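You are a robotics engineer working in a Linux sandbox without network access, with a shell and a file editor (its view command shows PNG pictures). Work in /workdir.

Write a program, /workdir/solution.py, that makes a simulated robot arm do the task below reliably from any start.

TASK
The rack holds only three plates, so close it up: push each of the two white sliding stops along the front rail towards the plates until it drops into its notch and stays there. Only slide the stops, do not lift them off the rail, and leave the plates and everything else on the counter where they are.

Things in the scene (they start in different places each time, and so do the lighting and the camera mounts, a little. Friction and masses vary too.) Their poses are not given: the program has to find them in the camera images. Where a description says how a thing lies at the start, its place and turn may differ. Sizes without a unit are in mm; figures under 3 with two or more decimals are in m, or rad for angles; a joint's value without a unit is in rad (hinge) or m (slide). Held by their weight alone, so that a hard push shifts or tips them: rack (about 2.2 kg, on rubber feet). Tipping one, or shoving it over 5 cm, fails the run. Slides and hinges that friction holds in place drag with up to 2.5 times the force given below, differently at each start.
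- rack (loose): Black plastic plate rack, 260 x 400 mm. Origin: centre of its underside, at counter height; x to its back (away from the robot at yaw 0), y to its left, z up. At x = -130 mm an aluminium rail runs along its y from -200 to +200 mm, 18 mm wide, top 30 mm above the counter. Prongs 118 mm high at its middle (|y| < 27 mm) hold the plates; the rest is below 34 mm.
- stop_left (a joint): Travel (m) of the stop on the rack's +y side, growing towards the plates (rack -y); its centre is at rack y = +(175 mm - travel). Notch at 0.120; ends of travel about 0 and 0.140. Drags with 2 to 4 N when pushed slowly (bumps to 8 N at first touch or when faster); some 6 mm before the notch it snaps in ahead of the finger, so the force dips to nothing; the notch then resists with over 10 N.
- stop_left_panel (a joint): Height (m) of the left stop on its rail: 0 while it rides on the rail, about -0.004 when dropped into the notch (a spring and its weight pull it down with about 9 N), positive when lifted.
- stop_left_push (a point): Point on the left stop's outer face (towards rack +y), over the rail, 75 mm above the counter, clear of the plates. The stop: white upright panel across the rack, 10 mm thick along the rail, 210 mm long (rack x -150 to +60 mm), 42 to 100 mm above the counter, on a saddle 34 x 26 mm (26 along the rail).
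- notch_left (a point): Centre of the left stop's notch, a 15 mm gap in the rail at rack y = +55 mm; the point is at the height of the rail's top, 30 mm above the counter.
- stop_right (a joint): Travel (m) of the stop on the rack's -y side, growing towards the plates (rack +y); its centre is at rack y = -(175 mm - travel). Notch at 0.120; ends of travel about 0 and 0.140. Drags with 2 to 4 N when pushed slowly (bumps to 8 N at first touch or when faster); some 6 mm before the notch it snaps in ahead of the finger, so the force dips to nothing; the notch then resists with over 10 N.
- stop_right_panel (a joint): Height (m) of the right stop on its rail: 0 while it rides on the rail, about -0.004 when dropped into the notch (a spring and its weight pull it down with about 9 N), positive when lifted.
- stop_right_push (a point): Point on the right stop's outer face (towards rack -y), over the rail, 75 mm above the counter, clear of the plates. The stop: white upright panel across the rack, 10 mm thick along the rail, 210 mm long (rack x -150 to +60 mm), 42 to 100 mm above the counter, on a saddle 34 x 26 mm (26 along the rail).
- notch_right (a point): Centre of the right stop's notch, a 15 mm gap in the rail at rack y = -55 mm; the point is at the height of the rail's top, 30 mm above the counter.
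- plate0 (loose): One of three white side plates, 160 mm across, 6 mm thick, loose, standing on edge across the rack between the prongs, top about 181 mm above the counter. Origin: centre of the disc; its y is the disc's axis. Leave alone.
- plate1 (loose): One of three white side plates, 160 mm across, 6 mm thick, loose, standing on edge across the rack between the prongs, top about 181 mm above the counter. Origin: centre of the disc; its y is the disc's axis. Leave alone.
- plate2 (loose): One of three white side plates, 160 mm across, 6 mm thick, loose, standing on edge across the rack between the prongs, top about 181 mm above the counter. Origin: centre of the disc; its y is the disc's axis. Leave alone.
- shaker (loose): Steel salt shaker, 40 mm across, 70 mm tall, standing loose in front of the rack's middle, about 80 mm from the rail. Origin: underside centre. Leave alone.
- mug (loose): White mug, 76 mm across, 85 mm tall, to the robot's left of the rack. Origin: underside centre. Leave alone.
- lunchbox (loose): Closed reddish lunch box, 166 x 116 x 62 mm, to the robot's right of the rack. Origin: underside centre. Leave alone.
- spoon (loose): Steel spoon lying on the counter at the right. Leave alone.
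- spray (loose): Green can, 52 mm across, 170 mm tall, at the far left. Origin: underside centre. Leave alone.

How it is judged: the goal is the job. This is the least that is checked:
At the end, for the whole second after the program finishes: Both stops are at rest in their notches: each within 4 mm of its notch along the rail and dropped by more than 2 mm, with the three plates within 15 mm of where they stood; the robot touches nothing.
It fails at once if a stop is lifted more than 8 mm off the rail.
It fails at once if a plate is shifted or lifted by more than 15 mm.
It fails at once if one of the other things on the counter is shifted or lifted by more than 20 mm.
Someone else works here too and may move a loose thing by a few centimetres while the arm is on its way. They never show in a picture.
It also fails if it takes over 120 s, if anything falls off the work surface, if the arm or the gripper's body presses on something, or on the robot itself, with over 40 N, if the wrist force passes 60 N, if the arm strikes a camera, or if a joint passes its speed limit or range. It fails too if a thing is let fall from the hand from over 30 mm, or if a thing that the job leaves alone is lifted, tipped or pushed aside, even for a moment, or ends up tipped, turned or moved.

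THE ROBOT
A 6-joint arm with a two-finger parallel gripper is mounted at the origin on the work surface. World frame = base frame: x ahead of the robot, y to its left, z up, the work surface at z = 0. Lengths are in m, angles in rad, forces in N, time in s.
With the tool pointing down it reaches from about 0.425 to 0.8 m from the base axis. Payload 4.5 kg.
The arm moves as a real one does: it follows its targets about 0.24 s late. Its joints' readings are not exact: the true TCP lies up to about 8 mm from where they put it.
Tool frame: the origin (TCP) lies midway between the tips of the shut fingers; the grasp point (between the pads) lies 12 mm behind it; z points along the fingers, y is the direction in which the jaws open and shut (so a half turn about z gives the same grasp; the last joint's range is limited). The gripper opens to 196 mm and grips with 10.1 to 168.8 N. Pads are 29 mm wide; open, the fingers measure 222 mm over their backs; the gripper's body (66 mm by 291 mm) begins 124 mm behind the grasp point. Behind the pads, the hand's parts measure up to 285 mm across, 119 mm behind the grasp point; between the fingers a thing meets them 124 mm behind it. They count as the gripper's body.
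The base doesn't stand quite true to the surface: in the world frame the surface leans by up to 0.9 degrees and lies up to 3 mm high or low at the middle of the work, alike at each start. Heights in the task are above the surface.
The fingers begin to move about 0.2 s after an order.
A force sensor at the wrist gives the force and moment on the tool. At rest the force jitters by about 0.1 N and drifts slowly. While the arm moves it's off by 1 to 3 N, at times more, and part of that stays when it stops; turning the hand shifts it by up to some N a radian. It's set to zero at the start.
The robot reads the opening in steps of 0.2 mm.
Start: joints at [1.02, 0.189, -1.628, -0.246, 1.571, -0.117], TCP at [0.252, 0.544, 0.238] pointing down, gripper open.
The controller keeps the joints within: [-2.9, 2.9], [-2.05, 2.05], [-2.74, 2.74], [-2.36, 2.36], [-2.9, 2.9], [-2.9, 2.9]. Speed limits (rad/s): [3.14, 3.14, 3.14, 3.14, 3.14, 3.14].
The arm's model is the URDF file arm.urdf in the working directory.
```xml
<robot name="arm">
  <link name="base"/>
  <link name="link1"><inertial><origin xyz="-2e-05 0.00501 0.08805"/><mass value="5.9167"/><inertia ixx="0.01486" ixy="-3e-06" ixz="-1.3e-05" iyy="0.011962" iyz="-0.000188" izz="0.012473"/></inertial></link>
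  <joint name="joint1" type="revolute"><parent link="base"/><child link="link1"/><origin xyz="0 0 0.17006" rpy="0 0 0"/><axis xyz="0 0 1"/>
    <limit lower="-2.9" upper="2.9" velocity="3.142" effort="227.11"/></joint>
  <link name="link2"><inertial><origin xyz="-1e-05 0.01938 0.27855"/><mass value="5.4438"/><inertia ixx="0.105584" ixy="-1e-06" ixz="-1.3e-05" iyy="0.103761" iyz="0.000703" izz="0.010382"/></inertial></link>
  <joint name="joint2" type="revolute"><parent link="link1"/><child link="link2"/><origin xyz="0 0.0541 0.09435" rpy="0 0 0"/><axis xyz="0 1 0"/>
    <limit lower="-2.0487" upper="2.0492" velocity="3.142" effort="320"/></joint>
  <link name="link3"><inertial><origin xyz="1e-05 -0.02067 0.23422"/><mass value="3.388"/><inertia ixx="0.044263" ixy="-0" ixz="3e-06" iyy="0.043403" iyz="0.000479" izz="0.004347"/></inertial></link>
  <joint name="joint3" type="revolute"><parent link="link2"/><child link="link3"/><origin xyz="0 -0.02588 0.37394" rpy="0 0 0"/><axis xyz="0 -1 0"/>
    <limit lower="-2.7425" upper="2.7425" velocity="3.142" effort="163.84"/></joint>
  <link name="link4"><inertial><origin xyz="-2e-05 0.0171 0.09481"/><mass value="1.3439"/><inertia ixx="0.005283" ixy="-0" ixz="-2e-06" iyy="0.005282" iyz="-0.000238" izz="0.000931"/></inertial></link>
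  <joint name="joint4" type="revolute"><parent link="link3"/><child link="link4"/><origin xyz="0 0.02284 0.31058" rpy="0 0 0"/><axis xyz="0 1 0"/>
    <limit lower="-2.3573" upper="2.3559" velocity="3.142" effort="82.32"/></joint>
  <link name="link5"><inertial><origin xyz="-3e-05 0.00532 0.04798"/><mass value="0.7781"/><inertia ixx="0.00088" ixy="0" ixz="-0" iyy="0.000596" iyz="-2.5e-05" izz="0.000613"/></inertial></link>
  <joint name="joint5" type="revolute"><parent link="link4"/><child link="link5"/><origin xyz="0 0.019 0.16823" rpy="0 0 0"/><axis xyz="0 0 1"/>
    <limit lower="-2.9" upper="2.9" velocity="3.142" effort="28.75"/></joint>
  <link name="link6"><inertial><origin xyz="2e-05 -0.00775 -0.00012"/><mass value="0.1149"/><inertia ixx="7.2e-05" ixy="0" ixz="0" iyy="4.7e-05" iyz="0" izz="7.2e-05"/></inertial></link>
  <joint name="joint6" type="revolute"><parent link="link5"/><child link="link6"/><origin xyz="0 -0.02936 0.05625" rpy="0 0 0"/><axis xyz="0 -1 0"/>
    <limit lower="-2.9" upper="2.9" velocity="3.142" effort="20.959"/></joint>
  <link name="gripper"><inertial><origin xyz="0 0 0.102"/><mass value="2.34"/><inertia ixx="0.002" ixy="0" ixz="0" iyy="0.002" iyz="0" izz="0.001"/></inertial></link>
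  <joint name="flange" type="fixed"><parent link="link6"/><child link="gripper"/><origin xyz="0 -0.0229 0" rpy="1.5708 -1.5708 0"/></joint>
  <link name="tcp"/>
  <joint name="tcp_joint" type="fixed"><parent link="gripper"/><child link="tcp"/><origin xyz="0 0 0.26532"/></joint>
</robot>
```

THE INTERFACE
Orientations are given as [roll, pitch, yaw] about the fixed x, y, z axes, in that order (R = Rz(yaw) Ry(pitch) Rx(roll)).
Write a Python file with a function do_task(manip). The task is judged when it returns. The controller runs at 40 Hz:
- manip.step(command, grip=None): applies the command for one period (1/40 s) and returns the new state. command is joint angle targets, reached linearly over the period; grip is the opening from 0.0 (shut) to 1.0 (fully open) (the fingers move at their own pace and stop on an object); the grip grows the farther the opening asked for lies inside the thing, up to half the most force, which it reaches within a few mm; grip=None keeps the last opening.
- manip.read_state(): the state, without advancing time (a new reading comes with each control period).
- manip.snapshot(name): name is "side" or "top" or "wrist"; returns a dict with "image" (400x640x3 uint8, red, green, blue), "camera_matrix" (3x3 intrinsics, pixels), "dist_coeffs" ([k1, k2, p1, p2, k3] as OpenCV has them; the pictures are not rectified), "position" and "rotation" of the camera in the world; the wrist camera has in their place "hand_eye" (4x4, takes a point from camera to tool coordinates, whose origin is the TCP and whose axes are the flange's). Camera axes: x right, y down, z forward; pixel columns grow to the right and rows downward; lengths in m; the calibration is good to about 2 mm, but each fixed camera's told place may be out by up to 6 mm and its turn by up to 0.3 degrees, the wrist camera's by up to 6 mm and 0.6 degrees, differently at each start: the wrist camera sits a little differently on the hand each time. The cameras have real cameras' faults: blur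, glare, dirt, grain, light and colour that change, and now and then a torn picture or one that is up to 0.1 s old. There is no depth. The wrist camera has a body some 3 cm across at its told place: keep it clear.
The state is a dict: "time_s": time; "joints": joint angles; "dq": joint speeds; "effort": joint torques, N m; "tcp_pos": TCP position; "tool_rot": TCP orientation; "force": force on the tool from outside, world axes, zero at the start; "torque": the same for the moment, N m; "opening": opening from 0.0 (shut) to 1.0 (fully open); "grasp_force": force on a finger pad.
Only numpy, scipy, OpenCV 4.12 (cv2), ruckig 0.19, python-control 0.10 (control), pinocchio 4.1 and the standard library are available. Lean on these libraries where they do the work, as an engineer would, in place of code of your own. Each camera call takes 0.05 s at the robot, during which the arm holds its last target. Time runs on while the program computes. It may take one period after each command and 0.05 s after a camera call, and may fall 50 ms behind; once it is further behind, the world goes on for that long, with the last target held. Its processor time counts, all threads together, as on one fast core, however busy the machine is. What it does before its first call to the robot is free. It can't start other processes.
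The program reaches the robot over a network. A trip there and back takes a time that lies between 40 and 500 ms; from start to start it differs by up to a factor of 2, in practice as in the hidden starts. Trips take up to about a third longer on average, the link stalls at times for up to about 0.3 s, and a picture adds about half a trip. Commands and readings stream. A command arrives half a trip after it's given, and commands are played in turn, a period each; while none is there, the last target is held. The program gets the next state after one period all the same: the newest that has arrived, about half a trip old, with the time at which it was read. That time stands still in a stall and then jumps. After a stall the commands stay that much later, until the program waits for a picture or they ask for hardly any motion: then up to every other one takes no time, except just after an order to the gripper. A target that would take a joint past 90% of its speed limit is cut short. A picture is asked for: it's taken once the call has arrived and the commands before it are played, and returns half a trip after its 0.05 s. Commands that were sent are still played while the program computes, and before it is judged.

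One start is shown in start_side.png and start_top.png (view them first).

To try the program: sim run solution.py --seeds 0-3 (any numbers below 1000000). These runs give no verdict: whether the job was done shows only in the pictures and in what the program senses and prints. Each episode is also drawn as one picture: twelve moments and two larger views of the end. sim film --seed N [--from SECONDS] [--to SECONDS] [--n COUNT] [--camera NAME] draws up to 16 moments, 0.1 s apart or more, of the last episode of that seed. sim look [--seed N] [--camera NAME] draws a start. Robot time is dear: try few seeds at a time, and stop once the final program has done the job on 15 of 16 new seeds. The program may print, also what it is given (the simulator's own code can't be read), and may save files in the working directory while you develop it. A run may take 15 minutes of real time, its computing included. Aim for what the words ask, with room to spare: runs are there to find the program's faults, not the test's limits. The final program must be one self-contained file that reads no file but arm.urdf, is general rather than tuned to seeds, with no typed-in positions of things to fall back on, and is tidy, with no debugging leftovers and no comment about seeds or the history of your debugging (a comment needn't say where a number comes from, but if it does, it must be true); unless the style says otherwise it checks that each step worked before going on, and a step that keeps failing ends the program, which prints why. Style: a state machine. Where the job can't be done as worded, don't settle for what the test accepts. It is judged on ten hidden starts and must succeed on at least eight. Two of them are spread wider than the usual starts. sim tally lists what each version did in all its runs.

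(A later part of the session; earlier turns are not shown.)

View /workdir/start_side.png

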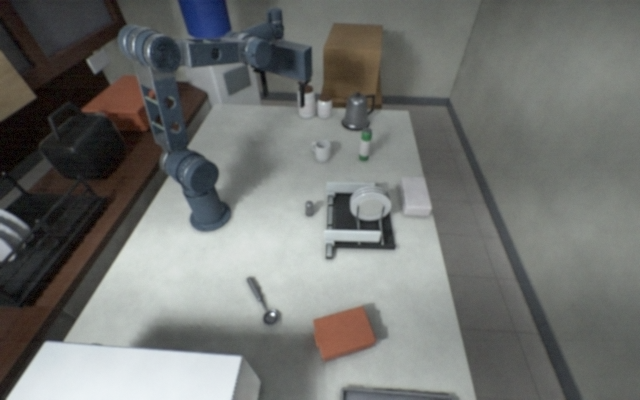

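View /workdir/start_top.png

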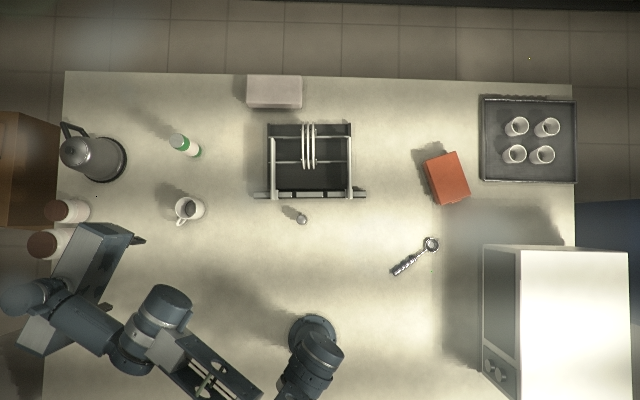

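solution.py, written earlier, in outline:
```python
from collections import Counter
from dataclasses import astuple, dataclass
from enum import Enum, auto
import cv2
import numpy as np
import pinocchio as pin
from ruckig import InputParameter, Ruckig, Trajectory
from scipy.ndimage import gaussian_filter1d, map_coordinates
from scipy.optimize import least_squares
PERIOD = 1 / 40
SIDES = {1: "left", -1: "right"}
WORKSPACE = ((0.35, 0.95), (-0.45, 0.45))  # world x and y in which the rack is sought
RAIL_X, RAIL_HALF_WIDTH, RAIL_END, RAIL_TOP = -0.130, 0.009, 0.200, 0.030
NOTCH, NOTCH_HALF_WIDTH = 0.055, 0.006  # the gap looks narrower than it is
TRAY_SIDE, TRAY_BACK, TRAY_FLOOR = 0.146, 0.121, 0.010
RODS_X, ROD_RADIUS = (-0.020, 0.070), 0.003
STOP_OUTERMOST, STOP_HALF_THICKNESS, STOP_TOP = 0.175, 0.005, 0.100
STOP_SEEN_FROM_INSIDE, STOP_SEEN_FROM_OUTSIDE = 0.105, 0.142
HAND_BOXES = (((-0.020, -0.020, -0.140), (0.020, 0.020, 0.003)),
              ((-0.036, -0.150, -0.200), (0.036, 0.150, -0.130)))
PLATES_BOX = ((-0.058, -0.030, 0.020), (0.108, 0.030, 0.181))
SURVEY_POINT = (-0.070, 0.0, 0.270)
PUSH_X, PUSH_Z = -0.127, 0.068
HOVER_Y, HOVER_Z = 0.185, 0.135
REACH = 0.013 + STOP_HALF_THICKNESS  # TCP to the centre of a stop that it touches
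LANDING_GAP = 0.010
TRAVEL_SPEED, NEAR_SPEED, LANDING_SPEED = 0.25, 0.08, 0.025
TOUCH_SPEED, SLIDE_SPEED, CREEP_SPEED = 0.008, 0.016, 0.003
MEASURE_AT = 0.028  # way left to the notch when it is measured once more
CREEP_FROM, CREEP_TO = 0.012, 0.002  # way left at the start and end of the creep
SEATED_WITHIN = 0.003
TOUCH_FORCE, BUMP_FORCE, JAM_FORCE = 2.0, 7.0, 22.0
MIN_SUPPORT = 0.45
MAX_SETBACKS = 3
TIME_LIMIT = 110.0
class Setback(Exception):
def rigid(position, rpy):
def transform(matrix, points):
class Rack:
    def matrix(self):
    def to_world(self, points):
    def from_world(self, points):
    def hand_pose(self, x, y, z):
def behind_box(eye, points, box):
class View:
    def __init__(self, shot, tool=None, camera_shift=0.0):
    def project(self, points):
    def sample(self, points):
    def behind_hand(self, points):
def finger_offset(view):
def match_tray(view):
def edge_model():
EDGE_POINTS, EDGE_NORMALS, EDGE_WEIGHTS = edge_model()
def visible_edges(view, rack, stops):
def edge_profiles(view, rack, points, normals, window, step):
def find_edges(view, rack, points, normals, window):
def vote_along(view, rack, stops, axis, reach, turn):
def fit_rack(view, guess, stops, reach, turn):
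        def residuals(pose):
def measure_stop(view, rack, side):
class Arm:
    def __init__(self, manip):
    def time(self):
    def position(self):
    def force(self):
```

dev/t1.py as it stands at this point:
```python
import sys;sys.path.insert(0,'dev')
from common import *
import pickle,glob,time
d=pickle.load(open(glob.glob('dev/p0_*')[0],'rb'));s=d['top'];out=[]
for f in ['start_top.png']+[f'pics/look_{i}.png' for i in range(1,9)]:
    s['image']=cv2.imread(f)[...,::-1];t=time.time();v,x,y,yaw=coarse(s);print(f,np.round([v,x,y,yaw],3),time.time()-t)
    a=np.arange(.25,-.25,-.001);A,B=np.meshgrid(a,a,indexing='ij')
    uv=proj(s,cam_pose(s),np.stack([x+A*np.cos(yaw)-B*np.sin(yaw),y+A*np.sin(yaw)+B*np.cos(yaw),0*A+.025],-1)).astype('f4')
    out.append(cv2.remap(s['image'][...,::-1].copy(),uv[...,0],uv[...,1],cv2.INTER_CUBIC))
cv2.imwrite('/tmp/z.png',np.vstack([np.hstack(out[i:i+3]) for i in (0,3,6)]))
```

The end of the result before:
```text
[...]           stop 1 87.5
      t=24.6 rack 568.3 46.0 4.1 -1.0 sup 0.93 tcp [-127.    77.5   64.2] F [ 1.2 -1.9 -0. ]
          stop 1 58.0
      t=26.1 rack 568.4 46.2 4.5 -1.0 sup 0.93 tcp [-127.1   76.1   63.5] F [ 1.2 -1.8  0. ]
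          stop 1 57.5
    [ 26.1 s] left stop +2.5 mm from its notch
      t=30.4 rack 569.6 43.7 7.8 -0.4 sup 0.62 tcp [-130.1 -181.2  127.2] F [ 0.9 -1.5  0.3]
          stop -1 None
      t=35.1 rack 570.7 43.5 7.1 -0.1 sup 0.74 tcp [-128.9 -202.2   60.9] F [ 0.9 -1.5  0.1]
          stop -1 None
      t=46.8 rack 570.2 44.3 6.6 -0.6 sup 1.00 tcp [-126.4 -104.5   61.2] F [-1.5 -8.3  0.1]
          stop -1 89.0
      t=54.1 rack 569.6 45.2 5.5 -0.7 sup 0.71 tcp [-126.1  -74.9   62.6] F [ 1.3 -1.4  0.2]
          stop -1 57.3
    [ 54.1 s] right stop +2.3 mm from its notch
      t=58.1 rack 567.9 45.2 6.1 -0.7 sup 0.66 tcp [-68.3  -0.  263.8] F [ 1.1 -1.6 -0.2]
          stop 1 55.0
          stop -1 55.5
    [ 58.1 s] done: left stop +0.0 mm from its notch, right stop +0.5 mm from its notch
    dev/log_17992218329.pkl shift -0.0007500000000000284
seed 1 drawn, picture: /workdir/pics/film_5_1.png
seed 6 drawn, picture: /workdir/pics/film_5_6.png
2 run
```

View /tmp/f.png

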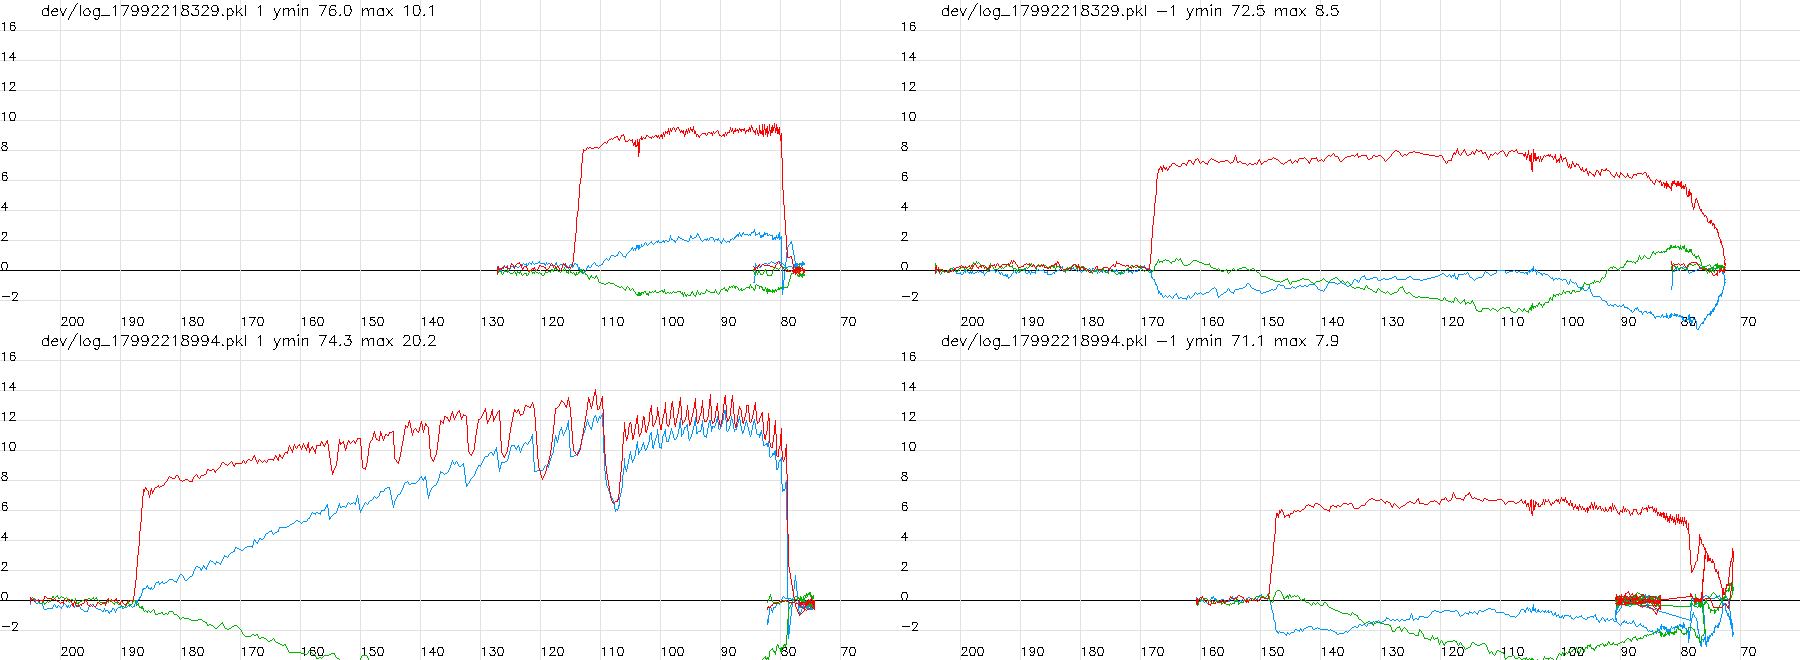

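```bash
cd /workdir; cat > dev/t4.py <<'E'
import sys;sys.path.insert(0,'.')
from solution import *
import pickle,glob
out=[]
for f,idx in (('dev/log_17992218329.pkl',[(1,1),(3,1),(5,1),(8,-1),(9,-1),(10,1),(10,-1)]),('dev/log_17992218994.pkl',[(3,1),(6,1),(10,-1),(11,-1),(13,-1),(14,1),(14,-1)])):
    L=pickle.load(open(f,'rb'));row=[]
    for i,side in idx:
        F=L['fit'][i];s=L['shots'][F['shot']];v=View(s,F['tool'],F['shift']);r=Rack(*F['rack'])
        p=measure_stop(v,r,side)
        x,y=np.meshgrid(np.arange(0,-.16,-.00025),p+np.arange(-.032,.032,.00025),indexing='ij')
        uv=v.project(r.to_world(np.stack([x,side*y,0*x+.1],-1))).astype('f4')
        im=cv2.remap(s['image'][...,::-1].copy(),uv[...,0],uv[...,1],cv2.INTER_CUBIC)
        pr=np.median(im[120:370].mean(2),0);pl=np.full((256,256,3),255,'u1');cv2.polylines(pl,[np.c_[np.arange(256),255-pr[:256]].astype('i4')],False,(0,0,0))
        im=np.vstack([im[:,:256],pl])
        for c in (108,148):im[::6,c]=(0,0,255)
        cv2.putText(im,f'{side} {p*1e3:.1f}',(5,20),0,.6,(0,255,0));row.append(im)
    out.append(np.hstack(row))
cv2.imwrite('/tmp/z.png',np.vstack(out))
E
python3 dev/t4.py
```

View /tmp/z.png

View /workdir/pics/film_5_1.png

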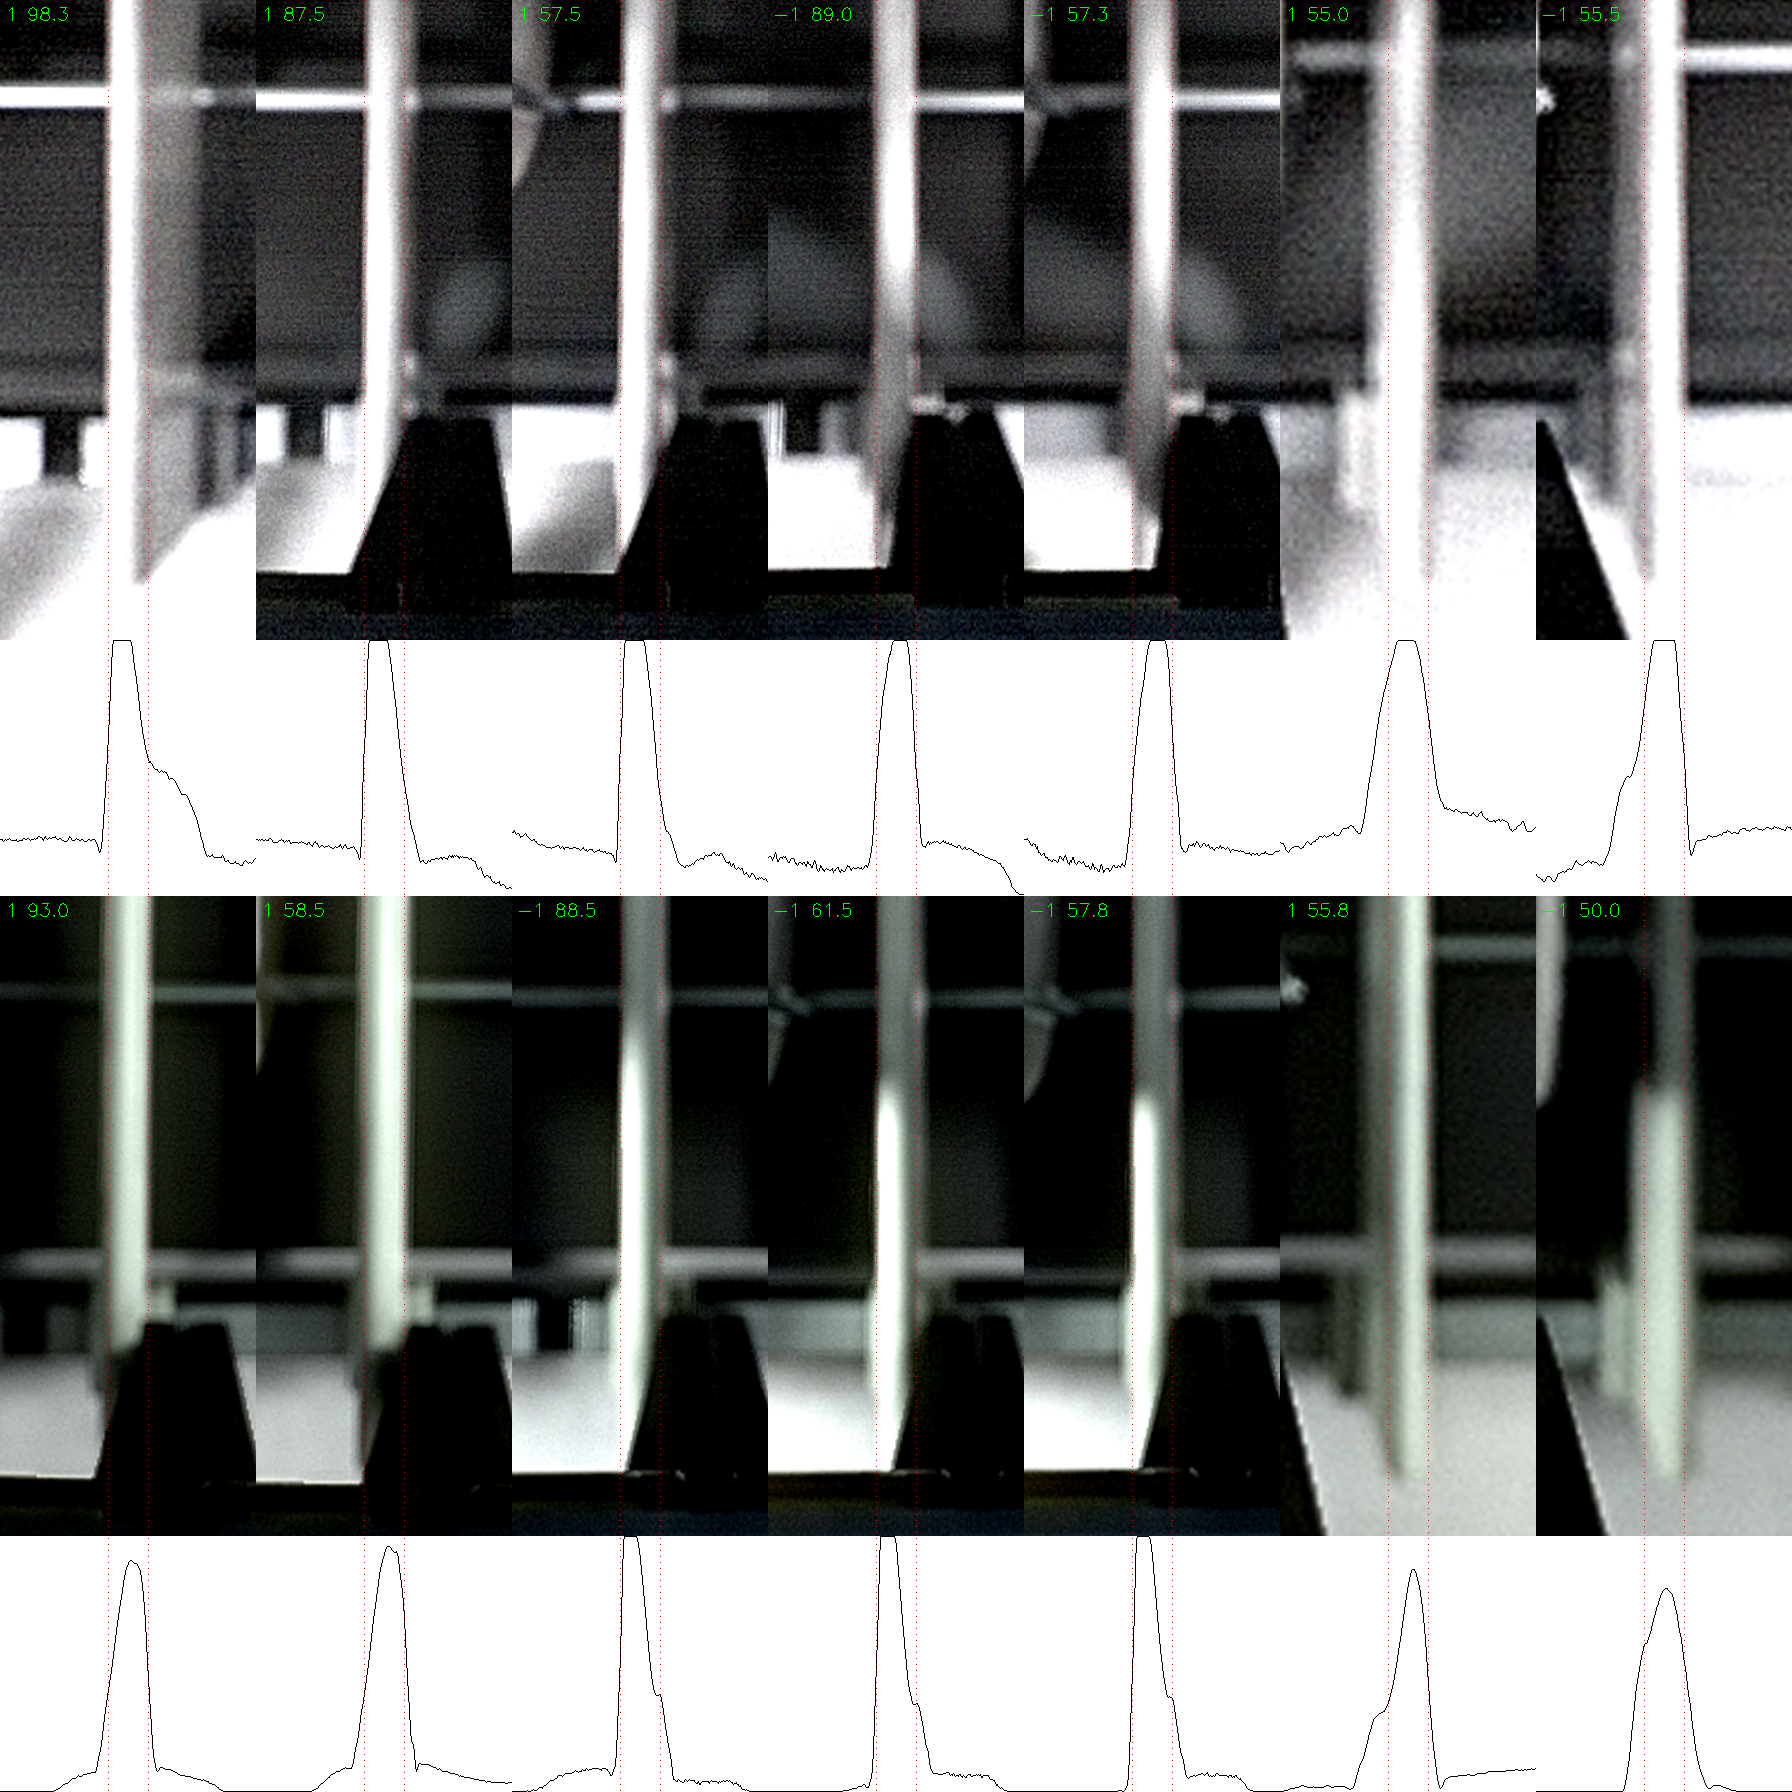

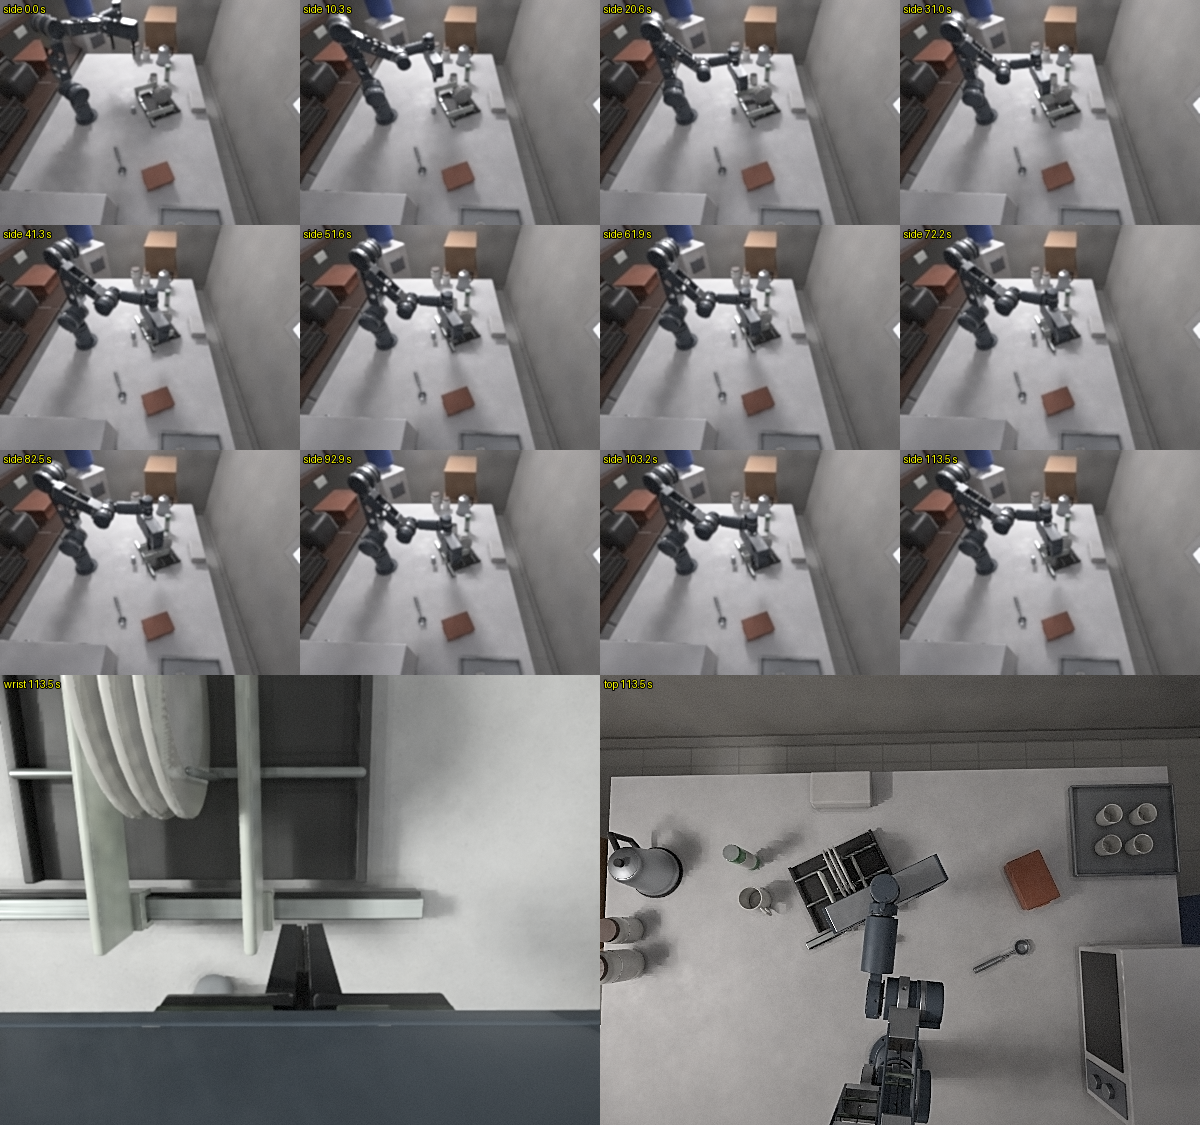

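```bash
cd /workdir; cat > dev/t5.py <<'E'
import sys,pickle,numpy as np
for f,i,side,t0,t1 in (('dev/log_17992218994.pkl',9,-1,57,65),('dev/log_17992218329.pkl',8,-1,50.5,54.2),('dev/log_17992218329.pkl',3,1,22.5,24.6)):
    L=pickle.load(open(f,'rb'));S=np.array(L['st']);r=L['fit'][i]['rack'];print(f,L['fit'][i]['t'])
    ey=np.array([-np.sin(r[3]),np.cos(r[3])]);ex=np.array([ey[1],-ey[0]]);F0=np.array(S[np.argmin(abs(S[:,0]-L['fit'][i-1]['t'])),4:7])
    for s in S[(S[:,0]>t0)&(S[:,0]<t1)][::4]:
        F=s[4:7]-F0;print(f"{s[0]:.2f} y {side*(s[1:3]-r[:2])@ey*1e3:.2f} cmd {side*(s[7:9]-r[:2])@ey*1e3:.2f} z {s[3]*1e3:.2f} Fy {side*F[:2]@ey:.1f} Fx {F[:2]@ex:.1f} Fz {F[2]:.1f} op {s[10]*196:.1f}")
E
python3 dev/t5.py
```

```text
dev/log_17992218994.pkl 45.9083
57.01 y 80.52 cmd 77.57 z 67.79 Fy 5.9 Fx -2.4 Fz -1.8 op 0.4
57.11 y 80.21 cmd 77.27 z 67.78 Fy 5.9 Fx -2.3 Fz -1.8 op 0.4
57.21 y 79.90 cmd 76.97 z 67.79 Fy 5.6 Fx -2.2 Fz -2.0 op 0.4
57.30 y 79.63 cmd 76.67 z 67.78 Fy 5.7 Fx -2.1 Fz -2.0 op 0.4
57.41 y 79.29 cmd 76.37 z 67.78 Fy 5.7 Fx -2.2 Fz -1.7 op 0.4
57.50 y 79.03 cmd 76.07 z 67.78 Fy 5.5 Fx -2.2 Fz -1.8 op 0.4
57.61 y 78.71 cmd 75.77 z 67.78 Fy 5.4 Fx -2.2 Fz -1.8 op 0.4
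57.71 y 78.40 cmd 75.47 z 67.77 Fy 5.6 Fx -1.9 Fz -1.7 op 0.4
57.80 y 78.13 cmd 75.17 z 67.77 Fy 6.1 Fx -2.0 Fz -1.8 op 0.4
57.90 y 77.83 cmd 74.87 z 67.78 Fy 5.9 Fx -2.1 Fz -1.8 op 0.4
58.01 y 77.50 cmd 74.57 z 67.78 Fy 5.9 Fx -2.3 Fz -1.9 op 0.4
58.11 y 77.19 cmd 74.27 z 67.76 Fy 5.9 Fx -2.3 Fz -1.7 op 0.4
58.21 y 76.88 cmd 73.97 z 67.75 Fy 5.7 Fx -2.2 Fz -2.0 op 0.4
58.30 y 76.57 cmd 73.67 z 67.71 Fy 5.5 Fx -2.0 Fz -2.0 op 0.4
58.41 y 75.53 cmd 73.37 z 67.68 Fy 2.6 Fx -1.9 Fz -1.1 op 0.4
58.50 y 75.06 cmd 73.82 z 67.75 Fy 3.0 Fx -2.4 Fz -1.6 op 0.4
58.61 y 74.76 cmd 75.18 z 67.77 Fy 4.2 Fx -2.5 Fz -2.4 op 0.4
58.70 y 74.44 cmd 75.53 z 67.74 Fy 4.4 Fx -2.7 Fz -3.0 op 0.4
58.81 y 73.93 cmd 75.53 z 67.89 Fy 3.8 Fx -2.1 Fz -2.5 op 0.4
58.90 y 73.68 cmd 75.53 z 67.97 Fy 3.7 Fx -2.0 Fz -2.8 op 0.4
59.01 y 73.68 cmd 75.53 z 67.94 Fy 3.4 Fx -2.0 Fz -2.9 op 0.4
59.11 y 73.98 cmd 75.53 z 68.10 Fy 2.3 Fx -1.4 Fz -1.2 op 0.4
59.21 y 74.28 cmd 75.53 z 68.21 Fy 0.7 Fx -0.4 Fz -0.3 op 0.4
59.31 y 74.57 cmd 75.53 z 68.25 Fy 0.5 Fx -0.0 Fz -0.2 op 0.4
59.40 y 74.78 cmd 75.53 z 68.24 Fy 0.3 Fx 0.1 Fz -0.1 op 0.4
59.50 y 74.99 cmd 75.53 z 68.23 Fy 0.4 Fx 0.1 Fz -0.2 op 0.4
59.61 y 75.29 cmd 75.53 z 68.23 Fy 0.3 Fx 0.2 Fz -0.2 op 0.4
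59.71 y 75.45 cmd 75.53 z 68.11 Fy 0.3 Fx 0.1 Fz -0.1 op 0.4
59.81 y 75.50 cmd 75.53 z 67.98 Fy 0.3 Fx 0.0 Fz -0.3 op 0.4
60.42 y 75.57 cmd 75.53 z 67.73 Fy 0.3 Fx 0.0 Fz -0.4 op 0.4
60.52 y 75.57 cmd 75.34 z 67.75 Fy 0.4 Fx -0.0 Fz -0.3 op 0.4
60.62 y 75.57 cmd 75.06 z 67.73 Fy 0.3 Fx -0.1 Fz -0.4 op 0.4
60.72 y 75.57 cmd 74.77 z 67.74 Fy 0.4 Fx -0.1 Fz -0.3 op 0.4
60.83 y 75.56 cmd 74.49 z 67.72 Fy 0.3 Fx -0.1 Fz -0.3 op 0.4
60.92 y 75.56 cmd 74.21 z 67.72 Fy 0.2 Fx -0.0 Fz -0.4 op 0.4
61.02 y 75.54 cmd 73.93 z 67.68 Fy 0.3 Fx -0.1 Fz -0.3 op 0.4
61.12 y 75.50 cmd 73.65 z 67.61 Fy 0.3 Fx -0.2 Fz -0.2 op 0.4
61.23 y 75.29 cmd 73.37 z 67.57 Fy 0.3 Fx -0.2 Fz -0.2 op 0.4
61.32 y 74.90 cmd 73.09 z 67.46 Fy 0.4 Fx -0.1 Fz -0.2 op 0.4
61.42 y 74.46 cmd 72.80 z 67.37 Fy 0.3 Fx -0.2 Fz -0.2 op 0.4
61.52 y 74.22 cmd 72.52 z 67.35 Fy 1.1 Fx -0.5 Fz 0.3 op 0.4
61.62 y 74.05 cmd 72.24 z 67.41 Fy 1.9 Fx -0.3 Fz -0.7 op 0.4
61.73 y 73.84 cmd 71.96 z 67.48 Fy 3.1 Fx -0.2 Fz -1.8 op 0.4
61.83 y 73.60 cmd 71.68 z 67.54 Fy 3.6 Fx -0.0 Fz -3.1 op 0.4
61.92 y 73.27 cmd 71.40 z 67.59 Fy 3.0 Fx -0.3 Fz -2.5 op 0.4
62.02 y 72.97 cmd 71.12 z 67.70 Fy 3.1 Fx -0.5 Fz -2.3 op 0.4
62.12 y 72.67 cmd 71.04 z 67.80 Fy 2.9 Fx -0.6 Fz -2.2 op 0.4
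62.23 y 72.26 cmd 71.04 z 67.85 Fy 2.8 Fx -0.6 Fz -2.1 op 0.4
62.33 y 71.86 cmd 71.04 z 67.92 Fy 2.4 Fx -0.7 Fz -1.7 op 0.4
62.42 y 71.48 cmd 71.04 z 67.99 Fy 1.9 Fx -0.5 Fz -1.5 op 0.4
63.04 y 70.90 cmd 71.03 z 68.04 Fy 0.9 Fx -0.0 Fz -0.4 op 0.4
63.14 y 70.86 cmd 70.76 z 68.03 Fy 0.6 Fx 0.1 Fz -0.2 op 0.4
63.24 y 70.85 cmd 70.46 z 68.03 Fy 0.6 Fx 0.1 Fz -0.1 op 0.4
63.33 y 70.85 cmd 70.16 z 68.04 Fy 0.6 Fx 0.0 Fz -0.1 op 0.4
63.44 y 70.84 cmd 69.86 z 68.03 Fy 0.6 Fx 0.1 Fz -0.1 op 0.4
63.54 y 70.82 cmd 69.57 z 68.01 Fy 0.8 Fx -0.1 Fz -0.2 op 0.4
63.64 y 70.68 cmd 69.27 z 68.03 Fy 1.2 Fx 0.2 Fz -0.3 op 0.4
63.74 y 70.43 cmd 69.04 z 67.99 Fy 1.0 Fx 0.2 Fz -0.3 op 0.4
63.84 y 70.27 cmd 69.03 z 67.99 Fy 1.2 Fx 0.6 Fz -0.7 op 0.4
63.93 y 70.04 cmd 69.03 z 67.96 Fy 1.4 Fx 0.7 Fz -1.0 op 0.4
64.04 y 69.77 cmd 69.03 z 67.95 Fy 2.0 Fx 0.7 Fz -1.1 op 0.4
64.13 y 69.62 cmd 69.03 z 67.95 Fy 2.7 Fx 1.1 Fz -1.3 op 0.4
64.24 y 69.39 cmd 69.03 z 67.94 Fy 3.0 Fx 1.2 Fz -1.6 op 0.4
64.34 y 69.27 cmd 69.03 z 67.92 Fy 3.2 Fx 1.1 Fz -1.6 op 0.4
64.97 y 69.18 cmd 69.04 z 67.96 Fy 3.7 Fx 0.9 Fz -2.0 op 0.4
dev/log_17992218329.pkl 46.8083
50.51 y 81.49 cmd 78.56 z 67.88 Fy 5.6 Fx 1.6 Fz -3.1 op 0.4
50.61 y 81.20 cmd 78.26 z 67.87 Fy 5.6 Fx 1.5 Fz -3.0 op 0.4
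50.71 y 80.88 cmd 77.96 z 67.87 Fy 5.9 Fx 1.5 Fz -2.9 op 0.4
50.81 y 80.59 cmd 77.66 z 67.87 Fy 5.6 Fx 1.5 Fz -3.1 op 0.4
50.90 y 80.32 cmd 77.36 z 67.87 Fy 5.6 Fx 1.6 Fz -3.1 op 0.4
51.01 y 79.98 cmd 77.06 z 67.85 Fy 5.8 Fx 1.6 Fz -3.1 op 0.4
51.11 y 79.70 cmd 76.76 z 67.87 Fy 5.4 Fx 1.4 Fz -3.2 op 0.4
51.21 y 79.39 cmd 76.46 z 67.84 Fy 5.6 Fx 1.6 Fz -3.4 op 0.4
51.31 y 79.06 cmd 76.16 z 67.84 Fy 5.6 Fx 1.3 Fz -3.3 op 0.4
51.41 y 78.62 cmd 75.86 z 67.81 Fy 4.9 Fx 1.2 Fz -3.3 op 0.4
51.51 y 78.32 cmd 75.56 z 67.80 Fy 5.2 Fx 1.2 Fz -3.3 op 0.4
51.61 y 78.00 cmd 75.26 z 67.77 Fy 4.6 Fx 1.2 Fz -3.6 op 0.4
51.71 y 77.30 cmd 74.96 z 67.72 Fy 4.8 Fx 0.8 Fz -3.5 op 0.4
51.81 y 76.59 cmd 74.66 z 67.71 Fy 4.0 Fx 0.6 Fz -3.7 op 0.4
51.91 y 76.02 cmd 74.36 z 67.78 Fy 3.7 Fx 0.2 Fz -3.5 op 0.4
52.00 y 75.56 cmd 74.06 z 67.81 Fy 3.5 Fx 0.0 Fz -3.1 op 0.4
52.11 y 75.16 cmd 73.76 z 67.88 Fy 3.2 Fx -0.2 Fz -2.9 op 0.4
52.20 y 74.84 cmd 73.46 z 67.94 Fy 3.1 Fx -0.0 Fz -2.8 op 0.4
52.31 y 74.48 cmd 73.16 z 67.98 Fy 3.1 Fx -0.1 Fz -2.8 op 0.4
52.41 y 74.18 cmd 72.86 z 68.00 Fy 2.8 Fx -0.1 Fz -2.5 op 0.4
52.51 y 73.84 cmd 72.56 z 68.03 Fy 2.7 Fx 0.2 Fz -2.4 op 0.4
52.61 y 73.52 cmd 72.70 z 68.05 Fy 2.3 Fx 0.2 Fz -1.8 op 0.4
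52.71 y 73.22 cmd 73.64 z 68.09 Fy 1.8 Fx 0.2 Fz -1.7 op 0.4
52.80 y 72.92 cmd 73.78 z 68.11 Fy 1.6 Fx 0.3 Fz -1.5 op 0.4
52.92 y 72.55 cmd 73.78 z 68.12 Fy 0.9 Fx 0.1 Fz -1.0 op 0.4
53.01 y 72.51 cmd 73.78 z 68.14 Fy 0.4 Fx 0.1 Fz -0.8 op 0.4
53.11 y 72.53 cmd 73.78 z 68.14 Fy 0.1 Fx 0.1 Fz -0.5 op 0.4
53.21 y 72.79 cmd 73.78 z 68.15 Fy 0.0 Fx 0.2 Fz -0.1 op 0.4
53.31 y 73.07 cmd 73.78 z 68.14 Fy 0.0 Fx 0.2 Fz -0.1 op 0.4
53.41 y 73.26 cmd 73.78 z 68.14 Fy -0.1 Fx 0.3 Fz 0.0 op 0.4
53.51 y 73.38 cmd 73.78 z 68.13 Fy -0.0 Fx 0.3 Fz 0.1 op 0.4
53.61 y 73.46 cmd 73.78 z 68.12 Fy -0.1 Fx 0.3 Fz 0.3 op 0.4
53.71 y 73.53 cmd 73.78 z 68.14 Fy -0.0 Fx 0.3 Fz 0.2 op 0.4
dev/log_17992218329.pkl 18.8
22.51 y 81.60 cmd 78.12 z 68.36 Fy 9.0 Fx -1.4 Fz 2.2 op 0.4
22.61 y 81.31 cmd 77.82 z 68.37 Fy 9.7 Fx -1.4 Fz 2.2 op 0.4
22.70 y 81.01 cmd 77.52 z 68.34 Fy 9.4 Fx -1.4 Fz 2.0 op 0.4
22.80 y 80.72 cmd 77.22 z 68.36 Fy 9.2 Fx -1.4 Fz 2.1 op 0.4
22.90 y 80.43 cmd 76.92 z 68.35 Fy 9.4 Fx -1.3 Fz 2.0 op 0.4
23.00 y 80.12 cmd 76.62 z 68.35 Fy 9.5 Fx -1.3 Fz 2.4 op 0.4
23.10 y 79.80 cmd 76.32 z 68.32 Fy 8.9 Fx -1.2 Fz 2.2 op 0.4
23.20 y 78.12 cmd 76.02 z 68.23 Fy 0.9 Fx -0.2 Fz 1.8 op 0.4
23.31 y 76.86 cmd 76.15 z 68.02 Fy -0.0 Fx -0.4 Fz 0.1 op 0.4
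23.40 y 76.53 cmd 77.34 z 67.97 Fy -0.1 Fx -0.4 Fz 0.3 op 0.4
23.50 y 76.25 cmd 77.70 z 68.00 Fy 0.1 Fx -0.5 Fz 0.2 op 0.4
23.60 y 76.01 cmd 77.70 z 68.03 Fy -0.1 Fx -0.4 Fz 0.4 op 0.4
23.70 y 75.99 cmd 77.70 z 68.03 Fy -0.0 Fx -0.3 Fz 0.3 op 0.4
23.80 y 76.19 cmd 77.70 z 68.02 Fy 0.1 Fx -0.3 Fz 0.5 op 0.4
23.90 y 76.63 cmd 77.70 z 68.06 Fy 0.0 Fx -0.3 Fz -0.0 op 0.4
24.00 y 77.02 cmd 77.70 z 68.23 Fy 0.2 Fx -0.0 Fz -0.1 op 0.4
24.10 y 77.35 cmd 77.70 z 68.37 Fy -0.0 Fx 0.1 Fz 0.1 op 0.4
24.20 y 77.52 cmd 77.70 z 68.43 Fy -0.0 Fx -0.0 Fz 0.1 op 0.4
```

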